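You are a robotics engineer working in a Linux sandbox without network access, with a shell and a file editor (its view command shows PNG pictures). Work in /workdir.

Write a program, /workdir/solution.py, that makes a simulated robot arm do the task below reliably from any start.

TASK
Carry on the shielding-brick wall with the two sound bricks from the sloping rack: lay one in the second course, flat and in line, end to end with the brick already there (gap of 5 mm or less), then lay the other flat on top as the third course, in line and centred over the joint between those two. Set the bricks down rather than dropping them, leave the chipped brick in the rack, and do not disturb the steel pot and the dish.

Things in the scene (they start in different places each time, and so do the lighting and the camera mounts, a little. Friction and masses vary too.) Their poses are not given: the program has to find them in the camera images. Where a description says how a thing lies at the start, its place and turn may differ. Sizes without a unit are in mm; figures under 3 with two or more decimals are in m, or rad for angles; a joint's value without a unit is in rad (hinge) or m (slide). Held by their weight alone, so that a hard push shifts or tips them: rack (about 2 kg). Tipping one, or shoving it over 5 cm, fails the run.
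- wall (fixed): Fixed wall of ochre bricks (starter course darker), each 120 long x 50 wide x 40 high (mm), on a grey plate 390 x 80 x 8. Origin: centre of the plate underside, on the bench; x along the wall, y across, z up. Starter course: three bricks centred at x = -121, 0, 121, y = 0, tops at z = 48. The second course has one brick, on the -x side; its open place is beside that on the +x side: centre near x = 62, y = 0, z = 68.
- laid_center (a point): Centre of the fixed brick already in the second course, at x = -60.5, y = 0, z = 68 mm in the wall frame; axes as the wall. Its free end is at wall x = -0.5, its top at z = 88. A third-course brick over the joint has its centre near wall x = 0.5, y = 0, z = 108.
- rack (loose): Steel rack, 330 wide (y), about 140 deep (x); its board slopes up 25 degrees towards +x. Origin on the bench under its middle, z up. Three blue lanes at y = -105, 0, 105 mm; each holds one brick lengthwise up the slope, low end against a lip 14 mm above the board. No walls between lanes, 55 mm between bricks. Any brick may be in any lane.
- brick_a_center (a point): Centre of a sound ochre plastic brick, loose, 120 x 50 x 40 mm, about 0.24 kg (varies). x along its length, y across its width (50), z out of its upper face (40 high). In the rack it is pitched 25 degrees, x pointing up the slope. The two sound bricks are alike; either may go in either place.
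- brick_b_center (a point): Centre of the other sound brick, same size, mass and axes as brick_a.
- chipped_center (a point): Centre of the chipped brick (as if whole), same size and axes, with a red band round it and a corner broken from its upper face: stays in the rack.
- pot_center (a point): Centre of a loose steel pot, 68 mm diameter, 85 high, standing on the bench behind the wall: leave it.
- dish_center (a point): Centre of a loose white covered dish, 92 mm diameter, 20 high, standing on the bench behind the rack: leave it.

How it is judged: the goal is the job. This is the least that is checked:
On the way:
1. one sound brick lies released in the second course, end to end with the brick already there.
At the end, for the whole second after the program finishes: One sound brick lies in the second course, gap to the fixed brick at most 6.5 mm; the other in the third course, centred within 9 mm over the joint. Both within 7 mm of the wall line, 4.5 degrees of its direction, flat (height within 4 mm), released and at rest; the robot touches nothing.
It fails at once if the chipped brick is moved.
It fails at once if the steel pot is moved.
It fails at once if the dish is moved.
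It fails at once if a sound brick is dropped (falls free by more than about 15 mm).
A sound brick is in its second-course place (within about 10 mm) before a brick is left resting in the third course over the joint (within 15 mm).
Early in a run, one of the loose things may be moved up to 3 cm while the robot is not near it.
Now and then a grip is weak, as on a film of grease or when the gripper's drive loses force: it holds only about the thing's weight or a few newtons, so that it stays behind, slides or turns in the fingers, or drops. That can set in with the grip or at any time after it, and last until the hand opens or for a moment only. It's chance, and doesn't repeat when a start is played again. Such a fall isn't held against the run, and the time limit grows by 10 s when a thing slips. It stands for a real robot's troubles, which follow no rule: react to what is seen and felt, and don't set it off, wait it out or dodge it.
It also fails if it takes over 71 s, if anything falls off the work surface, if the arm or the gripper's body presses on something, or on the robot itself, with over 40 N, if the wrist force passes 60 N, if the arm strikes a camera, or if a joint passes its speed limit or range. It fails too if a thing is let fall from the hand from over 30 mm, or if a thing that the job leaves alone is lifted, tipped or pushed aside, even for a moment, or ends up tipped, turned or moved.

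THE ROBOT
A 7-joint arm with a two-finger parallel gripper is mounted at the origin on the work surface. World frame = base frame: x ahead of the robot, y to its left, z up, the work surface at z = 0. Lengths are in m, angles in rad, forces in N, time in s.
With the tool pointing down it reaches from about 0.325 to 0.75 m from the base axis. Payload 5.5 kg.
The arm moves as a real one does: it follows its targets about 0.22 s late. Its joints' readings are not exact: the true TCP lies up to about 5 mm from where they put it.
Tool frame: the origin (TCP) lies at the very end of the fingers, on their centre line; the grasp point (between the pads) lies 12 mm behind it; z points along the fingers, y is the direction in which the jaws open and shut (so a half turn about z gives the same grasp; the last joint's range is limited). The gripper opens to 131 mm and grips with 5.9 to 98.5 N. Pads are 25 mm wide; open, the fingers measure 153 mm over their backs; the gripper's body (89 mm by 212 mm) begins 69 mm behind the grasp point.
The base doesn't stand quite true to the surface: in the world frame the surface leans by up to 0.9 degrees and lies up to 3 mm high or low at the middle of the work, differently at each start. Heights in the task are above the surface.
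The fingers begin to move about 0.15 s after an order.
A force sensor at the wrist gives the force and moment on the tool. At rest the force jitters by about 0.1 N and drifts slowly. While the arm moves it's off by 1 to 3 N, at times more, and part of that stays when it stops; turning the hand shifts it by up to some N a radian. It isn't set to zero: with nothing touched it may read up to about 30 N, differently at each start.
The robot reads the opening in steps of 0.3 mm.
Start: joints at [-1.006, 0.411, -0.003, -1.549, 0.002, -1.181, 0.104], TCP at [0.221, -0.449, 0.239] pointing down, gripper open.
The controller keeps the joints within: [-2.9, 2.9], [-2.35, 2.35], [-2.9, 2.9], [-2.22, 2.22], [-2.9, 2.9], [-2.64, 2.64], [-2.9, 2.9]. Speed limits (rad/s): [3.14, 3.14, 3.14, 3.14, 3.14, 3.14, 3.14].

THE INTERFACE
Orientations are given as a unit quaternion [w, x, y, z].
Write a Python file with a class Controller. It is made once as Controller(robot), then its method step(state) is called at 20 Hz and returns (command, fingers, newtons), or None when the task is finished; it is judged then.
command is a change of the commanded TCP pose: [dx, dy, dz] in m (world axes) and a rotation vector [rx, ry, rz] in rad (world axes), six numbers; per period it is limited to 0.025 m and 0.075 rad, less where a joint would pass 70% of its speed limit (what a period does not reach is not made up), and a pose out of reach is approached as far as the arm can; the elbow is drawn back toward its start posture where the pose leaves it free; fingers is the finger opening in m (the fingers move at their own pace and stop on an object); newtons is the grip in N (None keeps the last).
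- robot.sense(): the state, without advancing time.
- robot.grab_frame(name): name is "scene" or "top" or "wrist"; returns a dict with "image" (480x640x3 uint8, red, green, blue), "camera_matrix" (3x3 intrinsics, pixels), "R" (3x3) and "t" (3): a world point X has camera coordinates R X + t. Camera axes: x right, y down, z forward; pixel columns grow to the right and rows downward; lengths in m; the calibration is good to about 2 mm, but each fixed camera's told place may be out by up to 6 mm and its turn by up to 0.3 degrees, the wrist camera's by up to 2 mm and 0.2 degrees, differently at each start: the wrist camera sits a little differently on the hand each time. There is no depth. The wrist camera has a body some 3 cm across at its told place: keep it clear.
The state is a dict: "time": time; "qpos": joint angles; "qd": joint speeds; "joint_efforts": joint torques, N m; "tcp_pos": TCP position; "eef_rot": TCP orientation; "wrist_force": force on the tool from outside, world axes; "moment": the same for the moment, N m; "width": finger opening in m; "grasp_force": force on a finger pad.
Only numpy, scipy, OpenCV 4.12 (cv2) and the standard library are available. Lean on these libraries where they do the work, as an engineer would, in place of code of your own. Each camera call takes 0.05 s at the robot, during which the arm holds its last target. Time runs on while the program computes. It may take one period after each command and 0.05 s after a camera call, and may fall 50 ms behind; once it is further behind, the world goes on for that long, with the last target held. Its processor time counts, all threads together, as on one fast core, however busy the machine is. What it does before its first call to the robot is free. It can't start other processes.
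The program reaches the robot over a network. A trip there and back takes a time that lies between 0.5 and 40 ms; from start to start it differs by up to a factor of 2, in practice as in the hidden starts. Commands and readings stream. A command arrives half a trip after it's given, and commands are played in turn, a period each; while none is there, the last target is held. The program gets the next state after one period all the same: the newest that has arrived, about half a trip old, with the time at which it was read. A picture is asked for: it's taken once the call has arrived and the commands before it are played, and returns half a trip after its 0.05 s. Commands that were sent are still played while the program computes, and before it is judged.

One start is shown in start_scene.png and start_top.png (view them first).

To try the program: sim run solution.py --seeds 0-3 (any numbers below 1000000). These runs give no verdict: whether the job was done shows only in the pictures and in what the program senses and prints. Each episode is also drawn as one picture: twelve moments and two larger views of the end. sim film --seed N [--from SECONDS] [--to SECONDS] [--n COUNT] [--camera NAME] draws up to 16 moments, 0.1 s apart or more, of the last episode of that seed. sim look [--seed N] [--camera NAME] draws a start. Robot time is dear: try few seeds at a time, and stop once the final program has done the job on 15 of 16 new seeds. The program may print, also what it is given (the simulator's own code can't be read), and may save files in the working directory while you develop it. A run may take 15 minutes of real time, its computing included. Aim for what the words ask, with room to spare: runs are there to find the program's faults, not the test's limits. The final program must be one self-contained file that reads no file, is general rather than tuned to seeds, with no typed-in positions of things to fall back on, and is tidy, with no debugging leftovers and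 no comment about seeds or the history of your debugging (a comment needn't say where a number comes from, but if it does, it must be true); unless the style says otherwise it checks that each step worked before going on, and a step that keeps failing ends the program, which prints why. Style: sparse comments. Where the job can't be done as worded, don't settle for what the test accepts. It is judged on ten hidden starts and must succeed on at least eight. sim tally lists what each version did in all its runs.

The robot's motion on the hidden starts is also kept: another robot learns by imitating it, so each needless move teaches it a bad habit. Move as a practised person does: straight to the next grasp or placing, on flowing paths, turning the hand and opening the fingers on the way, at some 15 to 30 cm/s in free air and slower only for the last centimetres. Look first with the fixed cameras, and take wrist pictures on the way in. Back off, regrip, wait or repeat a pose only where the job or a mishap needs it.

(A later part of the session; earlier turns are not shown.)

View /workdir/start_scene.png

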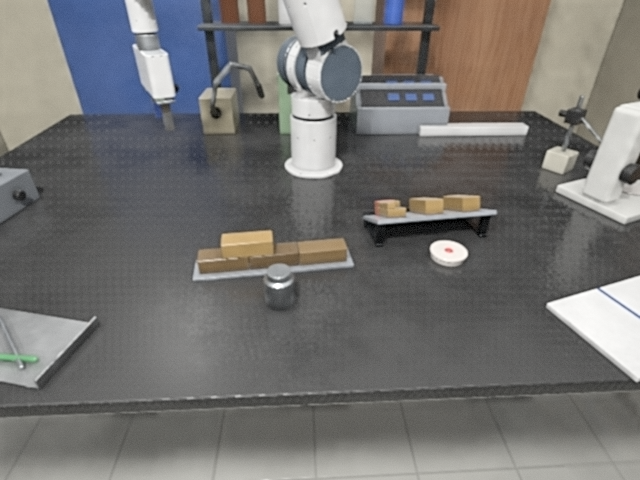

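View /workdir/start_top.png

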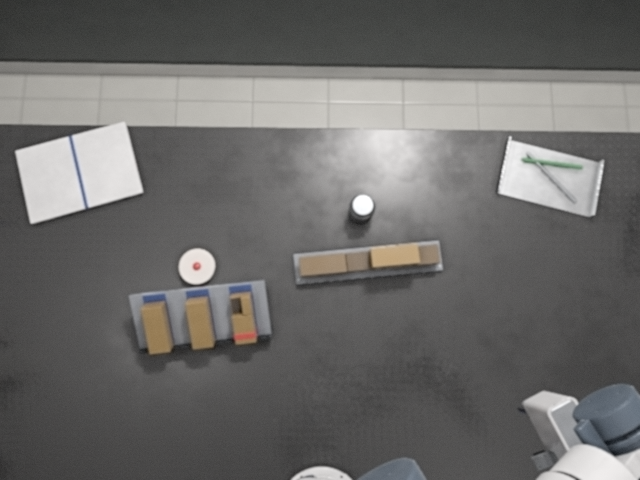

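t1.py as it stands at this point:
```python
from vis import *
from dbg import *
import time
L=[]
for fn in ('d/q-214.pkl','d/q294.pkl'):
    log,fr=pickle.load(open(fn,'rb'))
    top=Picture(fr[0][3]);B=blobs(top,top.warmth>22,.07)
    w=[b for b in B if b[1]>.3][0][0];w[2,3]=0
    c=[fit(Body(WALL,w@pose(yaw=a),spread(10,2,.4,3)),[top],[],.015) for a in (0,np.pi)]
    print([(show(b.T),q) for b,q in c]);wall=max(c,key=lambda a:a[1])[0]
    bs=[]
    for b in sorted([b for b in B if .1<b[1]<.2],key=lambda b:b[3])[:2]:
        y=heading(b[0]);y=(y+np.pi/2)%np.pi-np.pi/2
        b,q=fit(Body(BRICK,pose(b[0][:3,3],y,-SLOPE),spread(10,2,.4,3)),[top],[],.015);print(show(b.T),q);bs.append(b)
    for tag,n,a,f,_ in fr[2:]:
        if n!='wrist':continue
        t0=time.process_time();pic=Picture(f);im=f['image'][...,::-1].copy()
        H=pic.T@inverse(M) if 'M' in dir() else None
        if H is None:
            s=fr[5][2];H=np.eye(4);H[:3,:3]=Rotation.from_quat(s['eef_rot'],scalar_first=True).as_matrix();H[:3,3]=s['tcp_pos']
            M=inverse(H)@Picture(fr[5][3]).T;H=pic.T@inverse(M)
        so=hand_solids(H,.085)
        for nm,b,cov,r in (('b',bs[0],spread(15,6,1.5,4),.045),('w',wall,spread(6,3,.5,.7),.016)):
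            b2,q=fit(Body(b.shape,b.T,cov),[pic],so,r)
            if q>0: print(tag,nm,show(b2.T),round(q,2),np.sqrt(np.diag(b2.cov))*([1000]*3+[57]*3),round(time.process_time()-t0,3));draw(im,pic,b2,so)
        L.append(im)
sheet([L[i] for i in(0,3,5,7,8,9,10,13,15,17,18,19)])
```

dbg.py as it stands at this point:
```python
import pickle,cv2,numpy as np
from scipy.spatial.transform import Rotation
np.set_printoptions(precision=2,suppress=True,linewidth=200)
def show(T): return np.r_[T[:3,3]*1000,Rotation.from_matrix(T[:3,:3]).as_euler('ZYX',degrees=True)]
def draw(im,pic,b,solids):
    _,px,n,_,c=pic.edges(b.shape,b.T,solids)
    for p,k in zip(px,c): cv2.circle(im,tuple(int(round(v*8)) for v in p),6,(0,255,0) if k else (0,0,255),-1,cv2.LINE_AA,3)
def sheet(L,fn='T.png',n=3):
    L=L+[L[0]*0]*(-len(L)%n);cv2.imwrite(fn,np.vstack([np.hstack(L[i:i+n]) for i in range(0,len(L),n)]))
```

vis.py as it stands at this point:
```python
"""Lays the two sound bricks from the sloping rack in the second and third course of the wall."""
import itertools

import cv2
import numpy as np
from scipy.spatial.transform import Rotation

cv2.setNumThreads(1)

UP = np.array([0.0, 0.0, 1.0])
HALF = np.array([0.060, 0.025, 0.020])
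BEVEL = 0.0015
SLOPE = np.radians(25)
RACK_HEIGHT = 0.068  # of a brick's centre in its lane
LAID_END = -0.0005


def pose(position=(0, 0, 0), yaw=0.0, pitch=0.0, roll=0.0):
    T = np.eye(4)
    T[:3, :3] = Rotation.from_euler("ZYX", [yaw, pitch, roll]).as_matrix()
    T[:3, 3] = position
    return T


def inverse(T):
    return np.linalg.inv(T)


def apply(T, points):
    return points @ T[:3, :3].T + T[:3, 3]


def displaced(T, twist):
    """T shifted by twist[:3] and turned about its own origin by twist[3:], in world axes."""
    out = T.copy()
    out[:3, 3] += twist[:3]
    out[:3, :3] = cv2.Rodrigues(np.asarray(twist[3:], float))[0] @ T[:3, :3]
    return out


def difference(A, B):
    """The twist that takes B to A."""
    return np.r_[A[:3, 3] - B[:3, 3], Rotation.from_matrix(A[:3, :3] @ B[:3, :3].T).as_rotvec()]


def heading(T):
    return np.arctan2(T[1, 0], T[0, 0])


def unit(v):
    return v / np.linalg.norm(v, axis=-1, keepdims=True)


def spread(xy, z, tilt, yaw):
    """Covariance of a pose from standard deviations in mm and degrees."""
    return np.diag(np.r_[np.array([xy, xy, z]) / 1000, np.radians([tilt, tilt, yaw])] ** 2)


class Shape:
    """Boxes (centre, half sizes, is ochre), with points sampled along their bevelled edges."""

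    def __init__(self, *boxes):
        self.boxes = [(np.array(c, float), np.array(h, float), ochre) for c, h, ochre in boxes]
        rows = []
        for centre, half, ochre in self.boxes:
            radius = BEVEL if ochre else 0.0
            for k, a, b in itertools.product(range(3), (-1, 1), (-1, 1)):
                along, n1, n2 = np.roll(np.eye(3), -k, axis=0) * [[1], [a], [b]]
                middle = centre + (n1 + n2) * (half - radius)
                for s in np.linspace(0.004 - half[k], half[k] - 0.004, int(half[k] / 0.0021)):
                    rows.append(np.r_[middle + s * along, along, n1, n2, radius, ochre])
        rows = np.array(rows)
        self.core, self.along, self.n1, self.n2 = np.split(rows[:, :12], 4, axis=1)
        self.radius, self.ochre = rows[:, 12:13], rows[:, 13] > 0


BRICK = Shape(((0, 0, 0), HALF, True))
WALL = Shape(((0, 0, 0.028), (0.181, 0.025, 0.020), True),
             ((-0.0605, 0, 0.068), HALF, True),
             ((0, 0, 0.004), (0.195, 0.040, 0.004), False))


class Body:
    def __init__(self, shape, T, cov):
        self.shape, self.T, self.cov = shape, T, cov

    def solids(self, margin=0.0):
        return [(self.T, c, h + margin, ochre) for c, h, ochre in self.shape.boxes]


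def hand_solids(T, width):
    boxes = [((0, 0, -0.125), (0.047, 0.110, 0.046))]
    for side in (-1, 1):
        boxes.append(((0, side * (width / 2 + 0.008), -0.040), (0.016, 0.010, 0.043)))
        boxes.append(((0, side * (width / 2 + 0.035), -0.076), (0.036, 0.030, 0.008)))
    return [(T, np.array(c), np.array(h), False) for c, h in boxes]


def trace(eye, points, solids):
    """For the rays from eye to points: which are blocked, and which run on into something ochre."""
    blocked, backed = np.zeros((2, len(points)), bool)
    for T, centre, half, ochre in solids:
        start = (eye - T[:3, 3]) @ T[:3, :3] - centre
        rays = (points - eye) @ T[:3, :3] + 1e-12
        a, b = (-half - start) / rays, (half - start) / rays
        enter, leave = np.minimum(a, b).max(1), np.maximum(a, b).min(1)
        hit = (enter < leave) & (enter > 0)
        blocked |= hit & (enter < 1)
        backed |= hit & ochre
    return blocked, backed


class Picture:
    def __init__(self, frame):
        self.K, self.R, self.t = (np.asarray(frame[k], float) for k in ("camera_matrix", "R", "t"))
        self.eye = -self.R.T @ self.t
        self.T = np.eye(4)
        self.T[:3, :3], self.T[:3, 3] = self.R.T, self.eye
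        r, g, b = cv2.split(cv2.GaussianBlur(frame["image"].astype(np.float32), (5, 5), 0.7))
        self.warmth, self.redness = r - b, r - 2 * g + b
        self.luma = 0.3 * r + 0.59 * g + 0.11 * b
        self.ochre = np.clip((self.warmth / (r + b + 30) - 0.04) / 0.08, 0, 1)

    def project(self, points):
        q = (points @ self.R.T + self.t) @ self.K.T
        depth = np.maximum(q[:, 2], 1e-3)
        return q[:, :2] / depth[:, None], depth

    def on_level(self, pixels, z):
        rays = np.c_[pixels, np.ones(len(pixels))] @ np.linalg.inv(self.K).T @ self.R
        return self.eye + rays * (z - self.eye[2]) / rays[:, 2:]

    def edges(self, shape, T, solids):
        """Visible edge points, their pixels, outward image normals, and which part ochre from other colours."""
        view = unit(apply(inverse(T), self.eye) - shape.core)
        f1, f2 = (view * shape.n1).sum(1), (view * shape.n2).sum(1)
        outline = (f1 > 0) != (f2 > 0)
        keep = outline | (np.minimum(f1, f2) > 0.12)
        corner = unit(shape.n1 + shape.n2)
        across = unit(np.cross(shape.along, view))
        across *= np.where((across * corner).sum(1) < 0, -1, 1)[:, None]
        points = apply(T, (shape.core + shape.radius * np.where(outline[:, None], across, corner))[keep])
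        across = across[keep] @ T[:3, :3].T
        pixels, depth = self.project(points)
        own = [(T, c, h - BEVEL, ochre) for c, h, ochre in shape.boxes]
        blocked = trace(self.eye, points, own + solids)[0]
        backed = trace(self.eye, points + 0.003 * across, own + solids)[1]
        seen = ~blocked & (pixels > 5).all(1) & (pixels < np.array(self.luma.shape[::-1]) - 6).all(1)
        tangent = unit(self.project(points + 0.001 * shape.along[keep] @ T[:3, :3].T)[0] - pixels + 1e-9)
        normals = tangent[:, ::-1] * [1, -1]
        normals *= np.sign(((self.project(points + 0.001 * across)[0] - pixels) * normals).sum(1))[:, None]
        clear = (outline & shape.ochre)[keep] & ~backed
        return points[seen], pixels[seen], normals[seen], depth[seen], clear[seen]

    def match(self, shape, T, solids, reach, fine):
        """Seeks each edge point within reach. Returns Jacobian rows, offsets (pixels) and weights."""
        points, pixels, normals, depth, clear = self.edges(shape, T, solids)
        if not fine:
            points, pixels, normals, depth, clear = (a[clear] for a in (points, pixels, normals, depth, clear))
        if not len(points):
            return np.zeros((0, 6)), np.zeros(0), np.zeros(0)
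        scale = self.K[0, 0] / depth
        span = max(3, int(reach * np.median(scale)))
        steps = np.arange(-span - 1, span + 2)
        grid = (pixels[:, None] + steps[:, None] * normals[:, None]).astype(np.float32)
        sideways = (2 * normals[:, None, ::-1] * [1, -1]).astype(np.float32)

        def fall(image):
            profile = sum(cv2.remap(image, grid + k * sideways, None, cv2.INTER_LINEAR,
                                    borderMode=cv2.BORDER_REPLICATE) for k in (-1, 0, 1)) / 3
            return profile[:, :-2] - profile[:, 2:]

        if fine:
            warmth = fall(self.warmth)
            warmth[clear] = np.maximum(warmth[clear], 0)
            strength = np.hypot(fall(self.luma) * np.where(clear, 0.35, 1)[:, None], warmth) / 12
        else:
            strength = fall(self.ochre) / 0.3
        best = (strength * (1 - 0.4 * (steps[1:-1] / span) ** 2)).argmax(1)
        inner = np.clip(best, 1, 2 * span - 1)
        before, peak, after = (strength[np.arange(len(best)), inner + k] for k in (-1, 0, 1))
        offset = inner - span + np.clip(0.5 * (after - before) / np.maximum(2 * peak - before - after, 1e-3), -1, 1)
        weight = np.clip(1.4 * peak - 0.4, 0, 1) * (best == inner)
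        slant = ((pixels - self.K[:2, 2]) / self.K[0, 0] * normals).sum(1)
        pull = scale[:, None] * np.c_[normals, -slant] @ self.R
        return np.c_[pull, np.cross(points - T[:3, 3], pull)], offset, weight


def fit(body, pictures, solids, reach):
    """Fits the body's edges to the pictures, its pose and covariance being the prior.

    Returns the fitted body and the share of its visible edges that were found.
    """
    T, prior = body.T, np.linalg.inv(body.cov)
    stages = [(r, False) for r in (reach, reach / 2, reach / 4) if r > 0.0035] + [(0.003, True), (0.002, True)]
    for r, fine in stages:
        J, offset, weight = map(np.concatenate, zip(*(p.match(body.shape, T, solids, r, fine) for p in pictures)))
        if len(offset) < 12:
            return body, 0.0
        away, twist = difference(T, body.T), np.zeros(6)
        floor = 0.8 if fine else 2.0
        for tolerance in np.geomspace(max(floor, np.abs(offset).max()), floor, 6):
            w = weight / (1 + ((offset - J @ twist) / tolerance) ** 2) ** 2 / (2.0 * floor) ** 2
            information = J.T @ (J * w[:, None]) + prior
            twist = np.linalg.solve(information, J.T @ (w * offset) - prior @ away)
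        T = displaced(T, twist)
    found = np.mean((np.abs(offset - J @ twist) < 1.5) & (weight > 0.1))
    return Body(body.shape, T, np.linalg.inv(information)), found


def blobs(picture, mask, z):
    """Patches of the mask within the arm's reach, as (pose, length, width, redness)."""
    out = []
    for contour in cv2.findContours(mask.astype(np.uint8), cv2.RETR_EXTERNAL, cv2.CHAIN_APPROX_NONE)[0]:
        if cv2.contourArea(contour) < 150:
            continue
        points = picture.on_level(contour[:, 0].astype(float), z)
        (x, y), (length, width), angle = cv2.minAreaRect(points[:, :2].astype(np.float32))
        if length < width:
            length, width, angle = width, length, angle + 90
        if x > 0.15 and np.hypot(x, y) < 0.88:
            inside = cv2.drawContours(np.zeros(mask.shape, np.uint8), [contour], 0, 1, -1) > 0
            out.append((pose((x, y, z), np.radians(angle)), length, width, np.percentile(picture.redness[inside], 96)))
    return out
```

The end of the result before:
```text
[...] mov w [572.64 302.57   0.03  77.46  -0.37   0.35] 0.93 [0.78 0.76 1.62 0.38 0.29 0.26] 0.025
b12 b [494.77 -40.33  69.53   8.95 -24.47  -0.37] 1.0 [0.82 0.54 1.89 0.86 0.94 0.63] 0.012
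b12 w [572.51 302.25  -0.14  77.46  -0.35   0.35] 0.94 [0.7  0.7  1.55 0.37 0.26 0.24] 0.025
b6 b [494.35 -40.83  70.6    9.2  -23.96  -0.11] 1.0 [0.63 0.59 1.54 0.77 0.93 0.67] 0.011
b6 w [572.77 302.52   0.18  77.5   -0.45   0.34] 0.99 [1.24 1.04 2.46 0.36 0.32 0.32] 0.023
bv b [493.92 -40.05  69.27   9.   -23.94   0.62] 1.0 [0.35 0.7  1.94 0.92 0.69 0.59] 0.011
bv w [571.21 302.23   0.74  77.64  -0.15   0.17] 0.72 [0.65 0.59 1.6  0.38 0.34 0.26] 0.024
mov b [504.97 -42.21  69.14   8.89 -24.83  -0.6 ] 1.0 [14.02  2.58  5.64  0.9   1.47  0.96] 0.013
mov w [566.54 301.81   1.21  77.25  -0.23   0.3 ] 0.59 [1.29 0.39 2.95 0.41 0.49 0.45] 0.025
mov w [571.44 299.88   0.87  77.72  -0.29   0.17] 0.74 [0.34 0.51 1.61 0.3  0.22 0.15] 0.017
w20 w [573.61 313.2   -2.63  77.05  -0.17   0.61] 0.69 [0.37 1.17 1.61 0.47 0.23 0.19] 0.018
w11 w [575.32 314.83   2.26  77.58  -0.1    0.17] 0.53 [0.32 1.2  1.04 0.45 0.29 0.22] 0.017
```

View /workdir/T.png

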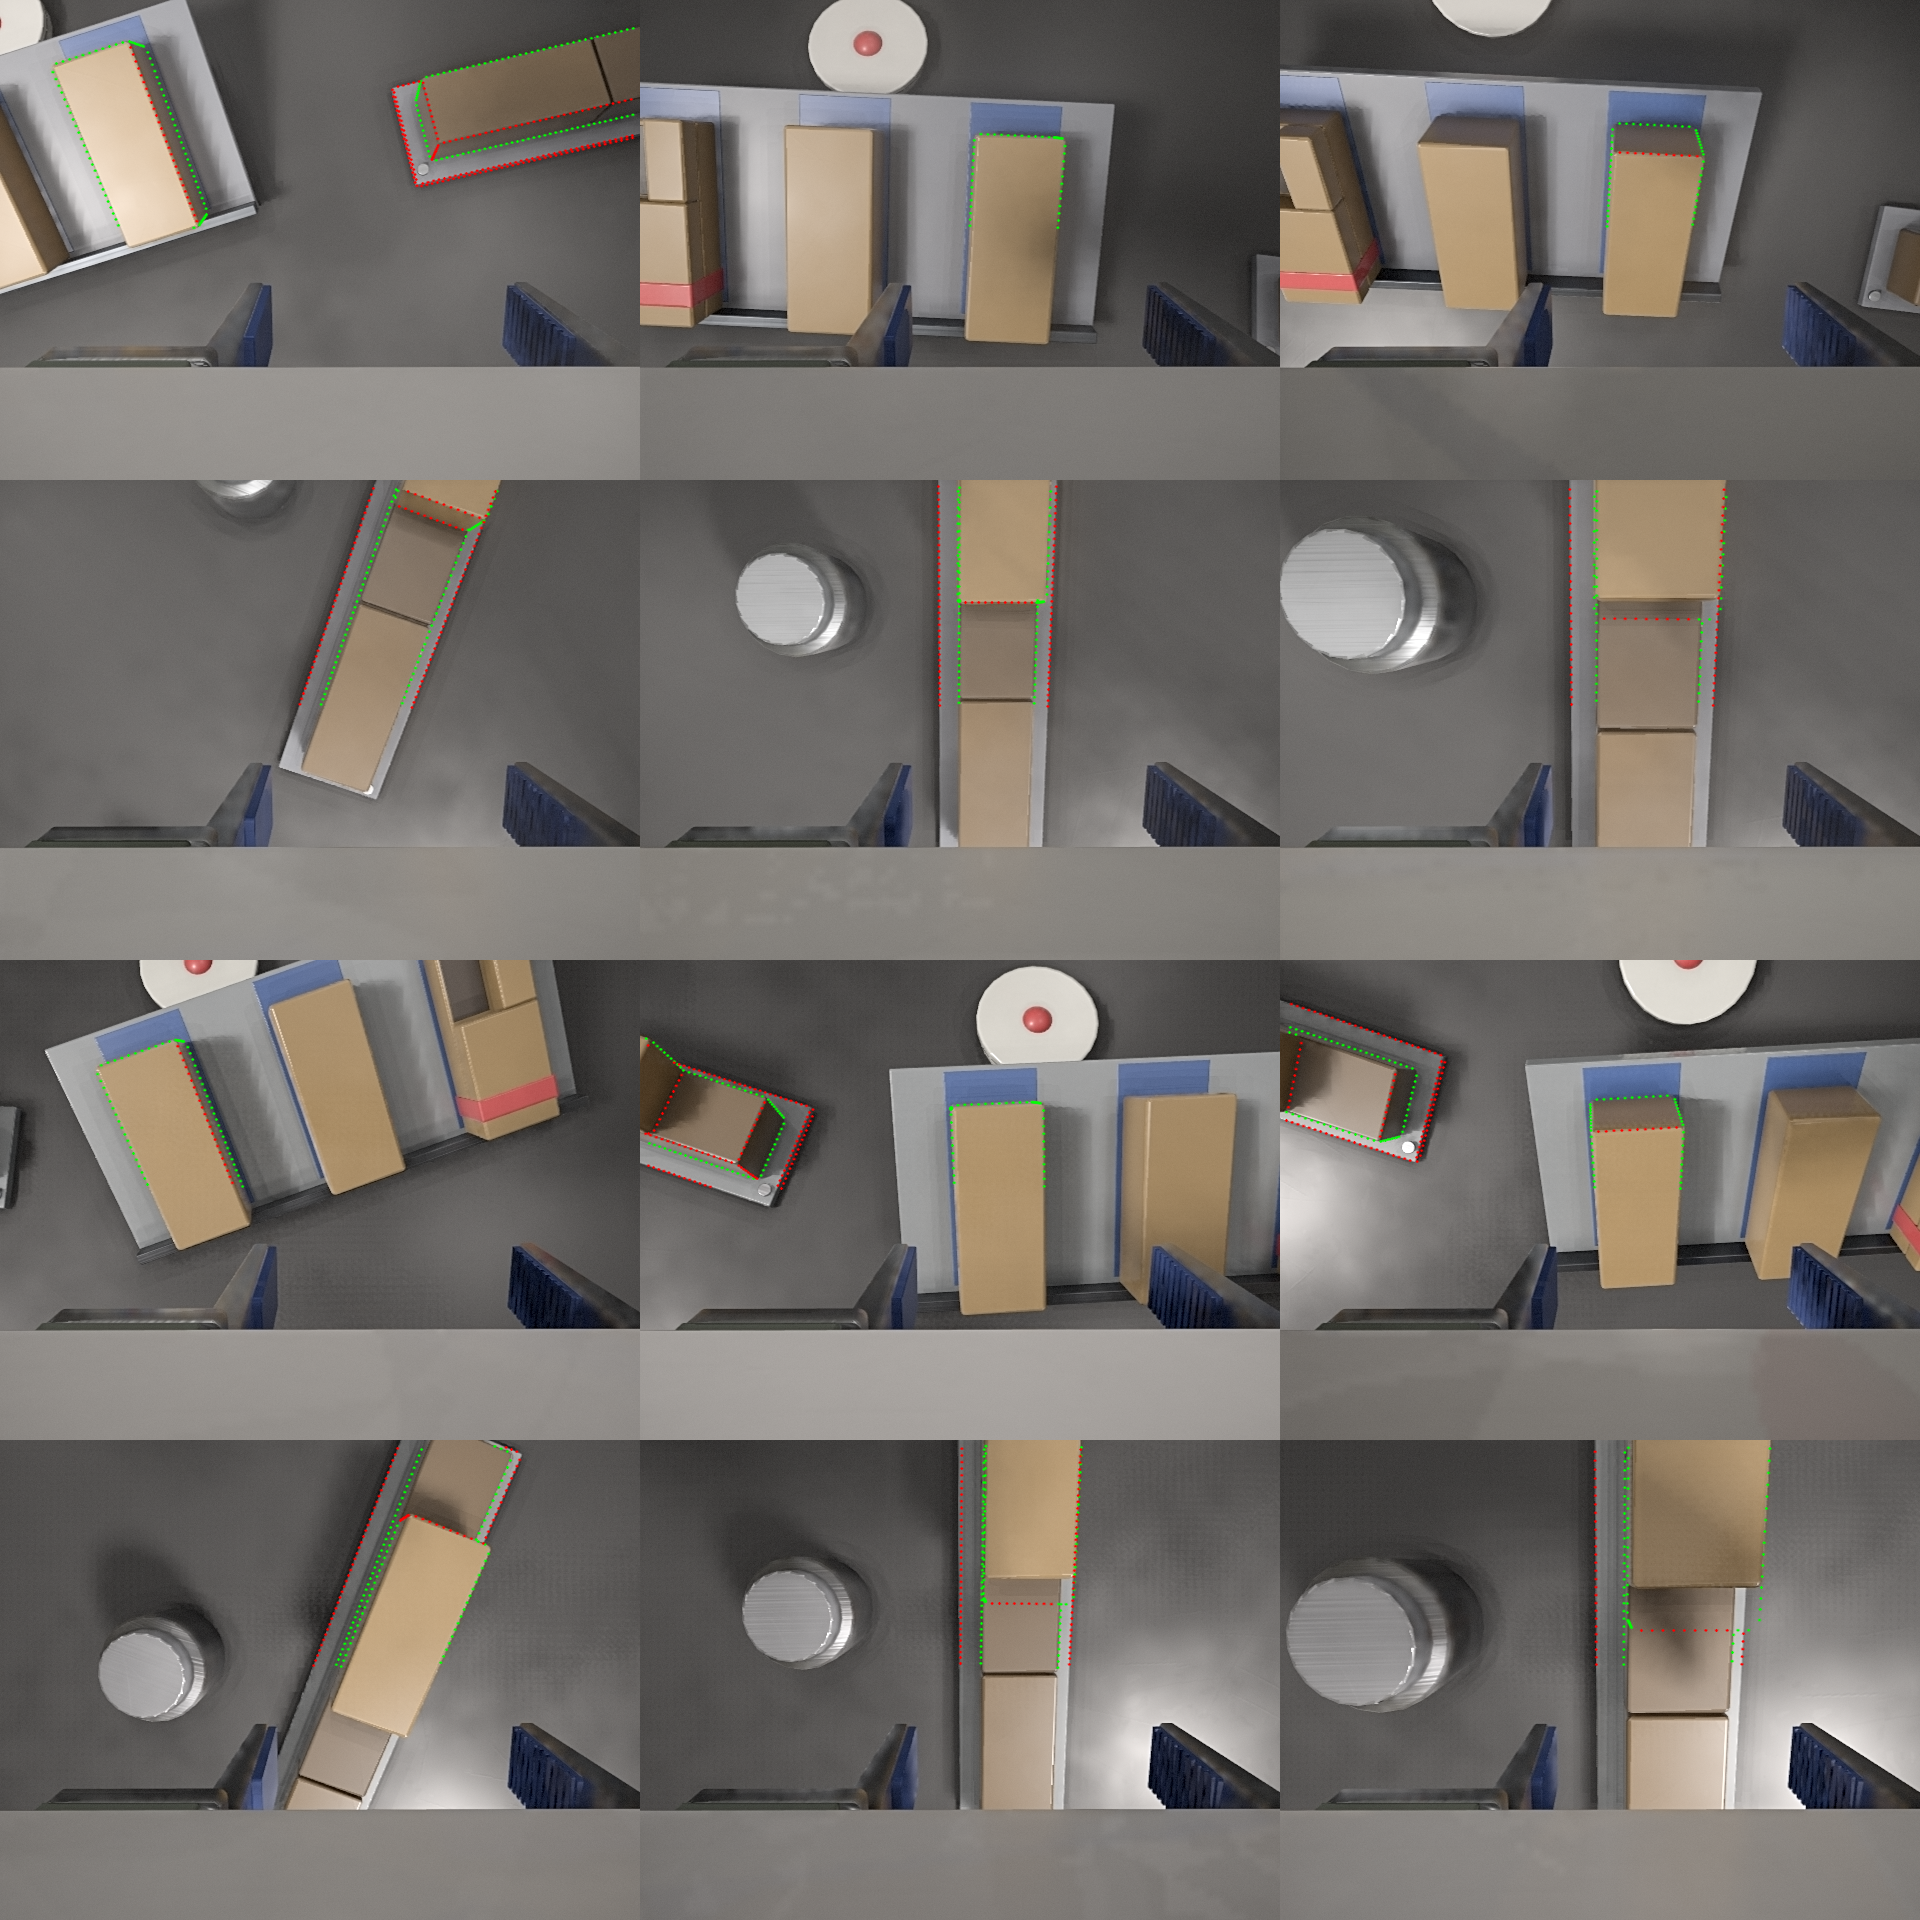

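```bash
cd /workdir; python3 - <<'E'
s=open('vis.py').read()
s=s.replace("boxes = [((0, 0, -0.125), (0.047, 0.110, 0.046))]","boxes = [((-0.012, 0, -0.091), (0.033, 0.110, 0.010))]")
s=s.replace("(0.036, 0.030, 0.008)","(0.019, 0.030, 0.008)")
a=s.index("    def match(");b=s.index("def blobs(")
s=s[:a]+'''    def profiles(self, shape, T, solids, reach, fine):
        """Edge strength across each visible edge point, and how a twist of the body moves the point across."""
        points, pixels, normals, depth, clear = self.edges(shape, T, solids)
        if not fine:
            points, pixels, normals, depth, clear = (a[clear] for a in (points, pixels, normals, depth, clear))
        if len(points) < 12:
            return None, None
        scale = self.K[0, 0] / depth
        span = max(3, int(reach * np.median(scale)))
        grid = (pixels[:, None] + np.arange(-span - 1, span + 2)[:, None] * normals[:, None]).astype(np.float32)
        sideways = (2 * normals[:, None, ::-1] * [1, -1]).astype(np.float32)

        def fall(image):
            profile = sum(cv2.remap(image, grid + k * sideways, None, cv2.INTER_LINEAR,
                                    borderMode=cv2.BORDER_REPLICATE) for k in (-1, 0, 1)) / 3
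            return profile[:, :-2] - profile[:, 2:]

        if fine:
            warmth = fall(self.warmth)
            warmth[clear] = np.maximum(warmth[clear], 0)
            strength = np.hypot(fall(self.luma) * np.where(clear, 0.35, 1)[:, None], warmth) / 12
        else:
            strength = fall(self.ochre) / 0.3
        slant = ((pixels - self.K[:2, 2]) / self.K[0, 0] * normals).sum(1)
        pull = scale[:, None] * np.c_[normals, -slant] @ self.R
        return strength, np.c_[pull, np.cross(points - T[:3, 3], pull)]


def peaks(strength):
    """Offset (pixels) and weight of the best edge in each profile."""
    span = strength.shape[1] // 2
    best = (strength * (1 - 0.4 * np.linspace(-1, 1, 2 * span + 1) ** 2)).argmax(1)
    inner = np.clip(best, 1, 2 * span - 1)
    before, peak, after = (strength[np.arange(len(best)), inner + k] for k in (-1, 0, 1))
    offset = inner - span + np.clip(0.5 * (after - before) / np.maximum(2 * peak - before - after, 1e-3), -1, 1)
    return offset, np.clip(1.4 * peak - 0.4, 0, 1) * (best == inner)


def slide(body, T, picture, solids, reach):
    """Slides T along its length to where the edges agree best; outlines alone may leave that open."""
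    strength, J = picture.profiles(body.shape, T, solids, reach, True)
    if J is None:
        return T
    span = strength.shape[1] // 2
    shifts = np.linspace(-reach, reach, 2 * span + 1)
    columns = np.clip(np.rint(np.outer(J[:, :3] @ T[:3, 0], shifts)).astype(int), -span, span) + span
    score = np.tanh(np.take_along_axis(strength, columns, 1) / 2).sum(0) - 2 * (shifts / reach) ** 2
    return T @ pose((shifts[score.argmax()], 0, 0))


def fit(body, picture, solids, reach):
    """Fits the body's edges to the picture, its pose and covariance being the prior.

    Returns the fitted body and the share of its visible edges that were found.
    """
    T, prior = body.T, np.linalg.inv(body.cov)
    stages = [(r, False) for r in (reach, reach / 2, reach / 4) if r > 0.0035] + [(0.003, True), (0.002, True)]
    for k, (r, fine) in enumerate(stages):
        if k == len(stages) - 2:
            T = slide(body, T, picture, solids, min(reach, 0.016))
        strength, J = picture.profiles(body.shape, T, solids, r, fine)
        if J is None:
            if fine:
                return body, 0.0
            continue
        offset, weight = peaks(strength)
        away, twist = difference(T, body.T), np.zeros(6)
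        floor = 0.8 if fine else 2.0
        for tolerance in np.geomspace(max(floor, np.abs(offset).max()), floor, 6):
            w = weight / (1 + ((offset - J @ twist) / tolerance) ** 2) ** 2 / (2.0 * floor) ** 2
            information = J.T @ (J * w[:, None]) + prior
            twist = np.linalg.solve(information, J.T @ (w * offset) - prior @ away)
        T = displaced(T, twist)
    found = np.mean((np.abs(offset - J @ twist) < 1.5) & (weight > 0.1))
    return Body(body.shape, T, np.linalg.inv(information)), found


'''+s[b:]
s=s.replace('''    def solids(self, margin''','''    def carried(self, T):
        A = np.kron(np.eye(2), T[:3, :3])
        return Body(self.shape, T @ self.T, A @ self.cov @ A.T)

    def blurred(self, cov):
        return Body(self.shape, self.T, self.cov + cov)

    def solids(self, margin''').replace("RACK_HEIGHT = 0.068","RACK_HEIGHT = 0.069")
open('vis.py','w').write(s)
E
sed -i 's/\[top\]/top/g;s/\[pic\]/pic/g' t1.py; OPENBLAS_NUM_THREADS=1 python3 t1.py
cat > ctl.py <<'E'


PERIOD = 0.05
SPEED, TURN_SPEED = 0.28, 1.1
GRIP_FORCE = 45.0
OPENING = 0.084
GAP = 0.002
CARRY_HEIGHT = 0.160
SHOULDER, HAND_LENGTH, FOLDED_REACH = np.array([0, 0, 0.355]), 0.384, 0.375


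class Mishap(Exception):
    """A step did not work, and the brick has to be found and picked up again."""


class GiveUp(Exception):
    pass


def tool_pose(state):
    T = pose(state["tcp_pos"])
    T[:3, :3] = Rotation.from_quat(np.roll(state["eef_rot"], -1)).as_matrix()
    return T


def raised(T, height):
    return pose(height * UP) @ T


def eased(t, ramp):
    """Distance covered at time t by a speed that rises smoothly to 1 within ramp."""
    u = np.clip(t / ramp, 0, 1)
    return ramp * (u ** 3 - u ** 4 / 2) + max(t - ramp, 0)


class Motion:
    """The tool's path as a sum of smooth strokes, which may overlap and so round its corners."""

    def __init__(self, T, time):
        self.clock, self.strokes = 0.0, []
        self.base = self.goal = self.sent = self.expected = T
        self.history, self.time = [(time, T)], time
        self.offset, self.speed = np.zeros(6), 0.0

    def move(self, goal, speed=SPEED, ramp=0.6):
        """Adds a stroke from the present goal to the new one; returns the clock at its end."""
        twist = difference(goal, self.goal)
        cruise = max(np.linalg.norm(twist[:3]) / speed, np.linalg.norm(twist[3:]) / TURN_SPEED, ramp)
        self.strokes.append((self.clock, cruise, ramp, twist))
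        self.goal = goal
        return self.clock + cruise + ramp

    def end(self):
        return max([start + cruise + ramp for start, cruise, ramp, _ in self.strokes] + [self.clock])

    def at(self, clock):
        T = self.base
        for start, cruise, ramp, twist in self.strokes:
            T = displaced(T, twist * (eased(clock - start, ramp) - eased(clock - start - cruise, ramp)) / cruise)
        return T

    def hold(self, T):
        self.base = self.goal = T
        self.strokes = []

    def brake(self):
        now = self.at(self.clock)
        velocity = difference(self.at(self.clock + PERIOD), now) / PERIOD
        self.hold(now)
        self.strokes = [(self.clock - 0.3, 0.3, 0.3, velocity * 0.3)]
        self.base, self.goal = displaced(now, -0.15 * velocity), displaced(now, 0.15 * velocity)

    def observe(self, T, time, free):
        """Learns the offset between commands and readings, allowing for the arm's lag."""
        while len(self.history) > 1 and self.history[1][0] <= time - 0.1:
            self.history.pop(0)
        lag = difference(self.history[0][1], self.expected)
        self.expected = displaced(self.expected, lag * (1 - np.exp((self.time - time) / 0.14)))
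        self.time, self.speed = time, np.linalg.norm(lag[:3]) / 0.16
        if free:
            gain = 0.03 + 0.12 / (1 + (self.speed / 0.04) ** 2)
            self.offset += gain * (difference(T, self.expected) - self.offset)

    def command(self):
        self.clock += PERIOD
        target = self.at(self.clock)
        if self.end() <= self.clock:
            self.hold(target)
        twist = difference(displaced(target, -self.offset), self.sent)
        twist /= max(1, np.linalg.norm(twist[:3]) / 0.024, np.linalg.norm(twist[3:]) / 0.072)
        self.sent = displaced(self.sent, twist)
        self.history.append((self.time, self.sent))
        return twist


def grasp_for(brick):
    """Tool pose across the brick's middle, leaning so that the wrist camera sees its end and the elbow has room."""
    for lean in np.radians([13, 17, 21, 25]):
        T = brick @ pose((0, 0, 0.003), pitch=lean, roll=np.pi) @ pose((0, 0, 0.012))
        if np.linalg.norm(apply(T, -HAND_LENGTH * UP) - SHOULDER) > FOLDED_REACH:
            break
    return T


class Controller:
    def __init__(self, robot):
        self.robot = robot
        self.state = robot.sense()
        self.tool = self.home = tool_pose(self.state)
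        self.motion = Motion(self.tool, self.state["time"])
        self.fingers, self.free = self.state["width"], True
        self.held = None
        self.job = self.run()

    def step(self, state):
        self.state, self.tool = state, tool_pose(state)
        self.motion.observe(self.tool, state["time"], self.free)
        try:
            next(self.job)
        except StopIteration:
            return None
        except GiveUp as reason:
            print("Stopped:", reason)
            return None
        return self.motion.command(), self.fingers, GRIP_FORCE

    # Seeing

    def survey(self):
        """Finds the wall and the bricks in the rack with the top camera."""
        top = Picture(self.robot.grab_frame("top"))
        patches = blobs(top, top.warmth > 20, RACK_HEIGHT)
        walls = [T for T, length, width, _ in patches if 0.33 < length < 0.42 and width < 0.1]
        bricks = sorted((p for p in patches if 0.09 < p[1] < 0.16 and 0.035 < p[2] < 0.085), key=lambda p: p[3])
        if len(walls) != 1 or len(bricks) != 3 or bricks[2][3] < bricks[1][3] + 10:
            raise GiveUp("the top camera does not show a wall, two sound bricks and a chipped one")

        def warmth_of_laid_brick(T):
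            pixels = top.project(apply(T, np.linspace((-0.1, 0, 0.088), (-0.02, 0, 0.088), 20)))[0].astype(int)
            return top.warmth[pixels[:, 1], pixels[:, 0]].mean()

        T = max((raised(walls[0], -RACK_HEIGHT) @ pose(yaw=a) for a in (0, np.pi)), key=warmth_of_laid_brick)
        self.wall = fit(Body(WALL, T, spread(10, 1, 0.2, 3)), top, [], 0.015)[0].blurred(spread(7, 3, 0.5, 0.4))
        centres = np.array([p[0][:3, 3] for p in bricks])
        row = np.linalg.svd(centres - centres.mean(0))[2][0]
        yaw = np.arctan(-row[0] / row[1])
        found = [fit(Body(BRICK, pose(c, yaw, -SLOPE), spread(10, 1, 0.2, 2)), top, [], 0.012)[0] for c in centres]
        self.chipped = found[2]
        self.sound = sorted(found[:2], key=lambda b: np.linalg.norm(b.T[:2, 3] - self.wall.T[:2, 3]))

    def look(self):
        picture = Picture(self.robot.grab_frame("wrist"))
        picture.tool = picture.T @ inverse(self.mount)
        picture.hand = hand_solids(picture.tool, self.state["width"])
        return picture

    def see_wall(self, picture, others):
        reach = np.clip(3 * np.sqrt(np.diag(self.wall.cov)[:2].max()), 0.007, 0.02)
        wall, found = fit(self.wall, picture, picture.hand + others, reach)
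        if found > 0.5:
            self.wall = wall.blurred(spread(1 + 12 * self.motion.speed, 0.7, 0.1, 0.15))
        return found > 0.5 and wall.T[:3, 0] @ wall.cov[:3, :3] @ wall.T[:3, 0] < 0.0012 ** 2

    def see_held(self, picture):
        """Measures how the brick sits in the fingers."""
        solids = picture.hand + self.wall.solids()
        slack = np.diag([0.001, 0.0002, 0.0005, 0.001, 0.008, 0.001]) ** 2
        brick, found = fit(self.held.blurred(slack).carried(picture.tool), picture, solids, 0.005)
        if found < 0.7:
            for drop, turn in itertools.product((0.0, 0.012), (0.0, -0.3, 0.3)):
                guess = Body(BRICK, displaced(self.held.T, [0, 0, drop, 0, turn, 0]), self.held.cov)
                guess = guess.blurred(np.diag([0.01, 0.0002, 0.01, 0.001, 0.3, 0.001]) ** 2)
                other = fit(guess.carried(picture.tool), picture, solids, 0.02)
                brick, found = max((brick, found), other, key=lambda f: f[1])
                if found > 0.8:
                    break
                yield
        if found < 0.5:
            raise Mishap("the brick is not seen in the fingers")
        self.held = brick.carried(inverse(picture.tool))

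    # Moving

    def until(self, clock):
        while self.motion.clock < clock - 1e-6:
            yield
            if self.held is not None and self.state["width"] < 0.035:
                raise Mishap("the brick slipped out")

    def wait(self, seconds):
        yield from self.until(self.motion.clock + seconds)

    def pick(self, brick):
        motion = self.motion
        grasp = grasp_for(brick.T)
        local = inverse(brick.T) @ grasp
        self.fingers = OPENING
        arrival = motion.move(raised(grasp, 0.09))
        yield from self.until(arrival - 0.3)
        for attempt in range(3):
            picture = self.look()
            seen, found = fit(brick.blurred(spread(15, 4, 1, 4)), picture, picture.hand, 0.045)
            if found > 0.65:
                break
            yield from self.wait(0.4)
        else:
            raise Mishap("the brick is not where it was expected")
        shift = np.linalg.norm(difference(seen.T, brick.T)[:2])
        motion.move(raised(seen.T @ local, 0.09), ramp=0.3)
        if shift > 0.015:
            yield from self.wait(0.25)
        down = motion.move(seen.T @ local, ramp=0.55)
        yield from self.until(down - 0.55)
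        picture = self.look()
        brick, found = fit(seen.blurred(spread(3, 1.5, 0.3, 0.5)), picture, picture.hand, 0.012)
        if found < 0.65:
            brick = seen
        motion.move(brick.T @ local, ramp=0.25)
        yield from self.until(down)
        self.fingers = 0.0
        for _ in range(30):
            yield
            self.free = self.state["width"] > 0.058
            if self.state["grasp_force"] > 0.5 * GRIP_FORCE:
                break
        if abs(self.state["width"] - 2 * HALF[1]) > 0.005:
            raise Mishap("the fingers did not close on the brick")
        T = inverse(self.tool) @ brick.T
        T = pose((T[0, 3], 0, T[2, 3]), pitch=np.arctan2(-T[2, 0], T[0, 0]), roll=np.pi)
        self.held = Body(BRICK, T, np.diag([0.002, 0.002, 0.002, 0.005, 0.015, 0.005]) ** 2)

    def lay(self, seat, stand_off, others):
        """Carries the held brick to its seat (wall frame), coming in stand_off further along the wall."""
        motion = self.motion

        def over(along, height):
            return self.wall.T @ pose(seat + (along, 0, height)) @ inverse(self.held.T)

        def sight():
            picture = self.look()
            yield from self.see_held(picture)
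            return self.see_wall(picture, self.held.carried(picture.tool).solids(0.002) + others)

        high = CARRY_HEIGHT - seat[2]
        motion.move(raised(motion.goal, CARRY_HEIGHT - (self.tool @ self.held.T)[2, 3]), ramp=0.4)
        yield from self.wait(0.35)
        self.free = True
        arrival = motion.move(over(stand_off, high))
        yield from self.wait(0.3)
        yield from self.see_held(self.look())
        yield from self.until(arrival - 0.3)
        yield from sight()
        down = motion.move(over(stand_off, 0.012), ramp=0.55)
        yield from self.until(down - 0.55)
        yield from sight()
        motion.move(over(stand_off, 0.012), ramp=0.25)
        yield from self.until(down)
        yield from sight()
        yield from self.until(motion.move(over(0, 0.003), ramp=0.2) - 0.1)
        yield from self.set_down()

    def set_down(self):
        motion = self.motion
        forces = [self.state["wrist_force"][2]]
        motion.move(raised(motion.goal, -0.015), speed=0.012, ramp=0.1)
        while self.state["wrist_force"][2] < np.median(forces) + 4:
            forces.append(self.state["wrist_force"][2])
            self.free = len(forces) < 5
            if len(forces) > 35:
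                raise Mishap("the brick found no support")
            yield from self.wait(PERIOD)
        motion.hold(motion.at(motion.clock))
        motion.move(raised(motion.goal, 0.002), ramp=0.1)

    def release(self):
        brick = self.held.carried(self.tool)
        self.held, self.fingers = None, OPENING
        for _ in range(20):
            yield
            if self.state["width"] > 0.058:
                break
        self.motion.move(raised(self.motion.goal, 0.085), ramp=0.45)
        yield from self.wait(0.45)
        self.free = True
        return brick

    def run(self):
        self.mount = inverse(self.tool) @ Picture(self.robot.grab_frame("wrist")).T
        self.survey()
        seat, stand_off, laid = np.array([LAID_END + GAP + HALF[0], 0, 0.068]), 0.006, []
        for brick in self.sound:
            try:
                yield from self.pick(brick)
                yield from self.lay(seat, stand_off, laid)
            except Mishap as m:
                yield from self.wait(0) 
                raise GiveUp(m)
            brick = yield from self.release()
            picture = self.look()
            brick, found = fit(brick.blurred(spread(2, 1, 0.5, 1)), picture, picture.hand + self.wall.solids(), 0.006)
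            self.see_wall(picture, brick.solids(0.001))
            T = inverse(self.wall.T) @ brick.T
            print("laid", (T[:3, 3] - seat) * 1000, np.degrees(difference(T, np.eye(4))[3:]), found)
            seat, stand_off, laid = np.array([(LAID_END + T[0, 3] - HALF[0]) / 2, 0, 0.108]), 0.0, brick.solids()
        yield from self.until(self.motion.end() + 0.1)
E
cat > hook.py <<'E'


import pickle, time as _t, os
np.set_printoptions(precision=2, suppress=True, linewidth=200)
_fit = fit
REC = dict(log=[], fits=[], frames=[])
def _show(T): return np.r_[T[:3,3]*1000,Rotation.from_matrix(T[:3,:3]).as_euler('ZYX',degrees=True)]
def fit(body, picture, solids, reach):
    b, q = _fit(body, picture, solids, reach)
    REC['fits'].append((picture.idx, body.shape is WALL, body.T, body.cov, solids, reach, b.T, b.cov, q, getattr(picture,'tool',None), REC['log'][-1][0]['time'] if REC['log'] else 0))
    return b, q
_pi = Picture.__init__
def _pinit(s, f):
    _pi(s, f); s.idx = len(REC['frames']); REC['frames'].append(f)
Picture.__init__ = _pinit
_C = Controller
class Controller(_C):
    def step(s, st):
        t0 = _t.process_time()
        REC['log'].append([st])
        try:
            r = _C.step(s, st)
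        except Exception:
            import traceback; print(traceback.format_exc()); r = None
        REC['log'][-1] += [s.motion.at(s.motion.clock), s.motion.offset.copy(), s.fingers, None if s.held is None else s.held.T, _t.process_time() - t0]
        if r is None or st['time'] > 69:
            f = REC['frames'][1]; name = '/workdir/d/r%d.pkl' % (abs(f['t'][0]*1e6) % 10000)
            REC['frames'] += [s.robot.grab_frame(n) for n in ('wrist', 'top', 'scene')]
            pickle.dump(REC, open(name, 'wb')); print(name); return None
        return r
E
cat > rep.py <<'E'
import sys
from solution import *
from dbg import *
R=pickle.load(open(f'd/r{sys.argv[1]}.pkl','rb'))
ims={}
for idx,w,T0,c0,so,reach,T,c,q,tool,t in R['fits']:
    im=ims.setdefault(idx,R['frames'][idx]['image'][...,::-1].copy())
    cv2.putText(im,f'{idx} t={t:.2f}',(5,470),0,.7,(0,0,255),2)
    if q>.3: draw(im,Picture(R['frames'][idx]),Body(WALL if w else BRICK,T,c),so)
    print(idx,f'{t:.2f}','W' if w else 'B',f'{q:.2f}',show(T),'d',difference(T,T0)[:3]*1000,'sd',np.sqrt(np.diag(c))[:3]*1000, '' if w or tool is None else show(inverse(tool)@T@pose(roll=np.pi)))
L=list(ims.values())+[f['image'][...,::-1] for f in R['frames'][-3:]]
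a=int(os.environ.get('A',0)) if (os:=__import__('os')) else 0
sheet([cv2.resize(i,None,fx=.75,fy=.75,interpolation=cv2.INTER_AREA) for i in L[a:a+20]],n=4)
if len(sys.argv)>2:
    for st,ref,off,fg,held,cpu in R['log']:
        if float(sys.argv[2])<=st['time']<=float(sys.argv[3]):
            print(f"{st['time']:.2f}",st['tcp_pos']*1000,(ref[:3,3]-st['tcp_pos'])*1000,off[:3]*1000,'F',st['wrist_force'].round(1),f"w {st['width']*1000:.1f} {fg} g {st['grasp_force']:.1f} q4 {st['qpos'][3]:.2f} cpu {cpu*1000:.0f}")
E
cat vis.py ctl.py > solution.py; cat solution.py hook.py > dev.py; sim run dev.py --seeds 0-1
```

```text
[(array([ 575.71, -219.8 ,   -0.82,  101.52,   -0.06,    0.36]), np.float64(0.8791423001949318)), (array([ 575.23, -220.11,   -0.93,  -78.64,    0.13,    0.12]), np.float64(0.7892644135188867))]
[513.35 153.1   69.91  16.09 -24.96   0.13] 0.822429906542056
[485.05 252.74  70.19  15.81 -24.95   0.09] 0.625
mov b [516.93 149.64  69.44  15.31 -24.5    0.55] 0.97 [0.46 0.43 0.93 0.57 0.93 0.4 ] 0.02
mov w [ 577.37 -224.81   -4.27  101.16   -0.14    0.93] 0.76 [0.6  0.34 1.5  0.35 0.34 0.18] 0.038
mov b [517.84 149.58  66.06  15.7  -24.92   1.53] 0.95 [1.13 0.56 2.03 0.69 1.2  0.33] 0.015
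mov w [ 577.06 -225.56   -2.77  101.49    0.06    0.81] 0.9 [1.1  0.63 1.83 0.35 0.37 0.34] 0.03
mov b [515.7  147.5   68.46  15.56 -23.75   0.47] 1.0 [0.38 0.45 1.17 1.37 1.18 0.64] 0.012
mov w [ 575.67 -224.95   -0.51  101.58   -0.03    0.43] 1.0 [2.08 1.38 2.75 0.47 0.47 0.56] 0.026
b12 b [515.39 147.07  69.13  15.67 -25.25  -0.48] 1.0 [0.34 0.32 0.8  0.96 0.88 0.47] 0.012
b12 w [ 575.14 -224.48   -0.37  101.54   -0.09    0.35] 1.0 [2.41 1.64 2.88 0.49 0.49 0.63] 0.023
b6 b [515.72 147.11  69.09  15.65 -25.18  -0.01] 1.0 [1.58 0.14 3.28 1.21 0.82 0.63] 0.012
bv b [514.59 147.86  69.38  15.57 -23.34  -0.45] 1.0 [0.25 0.25 1.43 0.49 0.52 0.27] 0.013
bv w [ 577.17 -224.51   -0.51  101.58   -0.07    0.44] 0.88 [1.68 1.84 2.73 0.48 0.47 0.54] 0.027
mov b [517.71 151.65  69.73  15.33 -24.72   0.06] 0.9 [0.65 3.4  5.87 1.38 1.36 1.63] 0.01
mov w [ 578.26 -223.28   -4.2   101.27    0.03    0.98] 0.84 [0.37 0.28 1.33 0.42 0.28 0.14] 0.024
mov w [ 580.76 -223.39   -1.85  101.18   -0.39    1.  ] 0.81 [0.23 0.2  0.94 0.28 0.21 0.1 ] 0.021
w20 w [ 582.12 -225.02   -2.99  101.21   -0.07    0.66] 1.0 [0.17 0.45 0.88 0.37 0.17 0.07] 0.021
w11 w [ 582.01 -226.03   -2.23  101.11    0.06    0.71] 0.92 [0.15 0.42 0.68 0.37 0.17 0.09] 0.02
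[(array([581.47, 299.96,   0.73,  77.68,  -0.22,   0.3 ]), np.float64(0.84375)), (array([ 581.24,  299.82,    0.64, -102.38,    0.23,   -0.05]), np.float64(0.6516634050880626))]
[502.92 -42.6   69.86   8.24 -24.98  -0.08] 0.9813084112149533
[ 519.88 -146.82   69.77    8.2   -24.98   -0.09] 0.8878504672897196
mov b [496.91 -37.59  68.83   8.99 -24.01   0.98] 1.0 [0.5  0.3  1.06 0.45 0.87 0.3 ] 0.012
mov w [581.56 302.27   0.9   77.6   -0.25   0.32] 0.88 [2.62 2.04 2.82 0.49 0.48 0.58] 0.024
mov b [495.91 -39.57  69.52   9.   -24.35  -0.4 ] 1.0 [0.38 0.49 1.17 1.34 1.18 0.67] 0.011
mov w [573.42 304.05  -0.37  77.52  -0.51   0.22] 0.98 [1.18 0.84 1.8  0.37 0.32 0.36] 0.025
mov b [495.58 -40.28  68.29   9.01 -24.85  -0.37] 1.0 [0.36 0.36 0.81 1.1  0.77 0.55] 0.014
mov w [572.62 302.63  -0.26  77.51  -0.35   0.3 ] 0.93 [0.76 0.69 1.54 0.37 0.28 0.25] 0.029
b12 b [495.19 -40.13  68.53   8.98 -24.55   0.45] 1.0 [0.37 0.13 0.94 0.47 0.86 0.26] 0.012
b12 w [572.49 302.28  -0.45  77.5   -0.31   0.31] 0.93 [0.68 0.64 1.47 0.36 0.25 0.23] 0.027
b6 b [494.36 -40.7   70.61   9.05 -23.95  -0.08] 1.0 [0.43 0.25 0.92 0.71 0.81 0.32] 0.013
b6 w [572.29 302.14   1.28  77.53  -0.5    0.38] 0.98 [0.87 0.59 1.52 0.34 0.31 0.28] 0.027
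bv b [493.86 -39.92  69.04   8.84 -23.93   0.87] 1.0 [0.26 0.25 1.04 0.7  0.41 0.27] 0.014
bv w [571.22 302.22   0.68  77.64  -0.12   0.17] 0.72 [0.64 0.59 1.6  0.37 0.34 0.26] 0.028
mov b [504.99 -42.22  69.13   8.88 -24.83  -0.6 ] 1.0 [14.02  2.58  5.64  0.9   1.47  0.97] 0.013
mov w [570.52 301.1   -0.46  77.76  -0.09   0.38] 0.85 [0.27 0.25 1.39 0.27 0.18 0.11] 0.028
mov w [571.51 299.89   0.86  77.7   -0.27   0.12] 0.71 [0.22 0.31 0.85 0.25 0.16 0.09] 0.022
w20 w [570.26 299.52  -3.15  77.11  -0.32   0.67] 0.73 [0.28 0.71 1.29 0.43 0.22 0.11] 0.023
w11 w [575.92 317.75   2.09  77.6    0.01   0.17] 0.59 [0.31 1.25 0.76 0.4  0.27 0.12] 0.021
seed 0: ran (19.03 s)
  peaks (forces smoothed over 0.04 s; joint_speed as a share of its limit): {'wrist_N': 13.44, 'joint_speed': 0.4}
  printed:
    laid [ 0.56  0.28 -0.  ] [0.1  0.47 0.15] 0.9305555555555556
    laid [0.7  0.03 0.98] [-0.12  0.55 -0.16] 0.9142857142857143
    /workdir/d/r1937.pkl
seed 1: ran (19.99 s)
  peaks (forces smoothed over 0.04 s; joint_speed as a share of its limit): {'wrist_N': 23.17, 'joint_speed': 0.44}
  printed:
    laid [-1.62 -1.34  0.43] [-0.05  0.31  0.18] 0.8676470588235294
    laid [-0.77 -1.5  -1.26] [-0.13 -0.06  0.69] 0.8857142857142857
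    /workdir/d/r230.pkl
seed 0 drawn, picture: /workdir/pics/film_12_0.png
seed 1 drawn, picture: /workdir/pics/film_12_1.png
2 run
```

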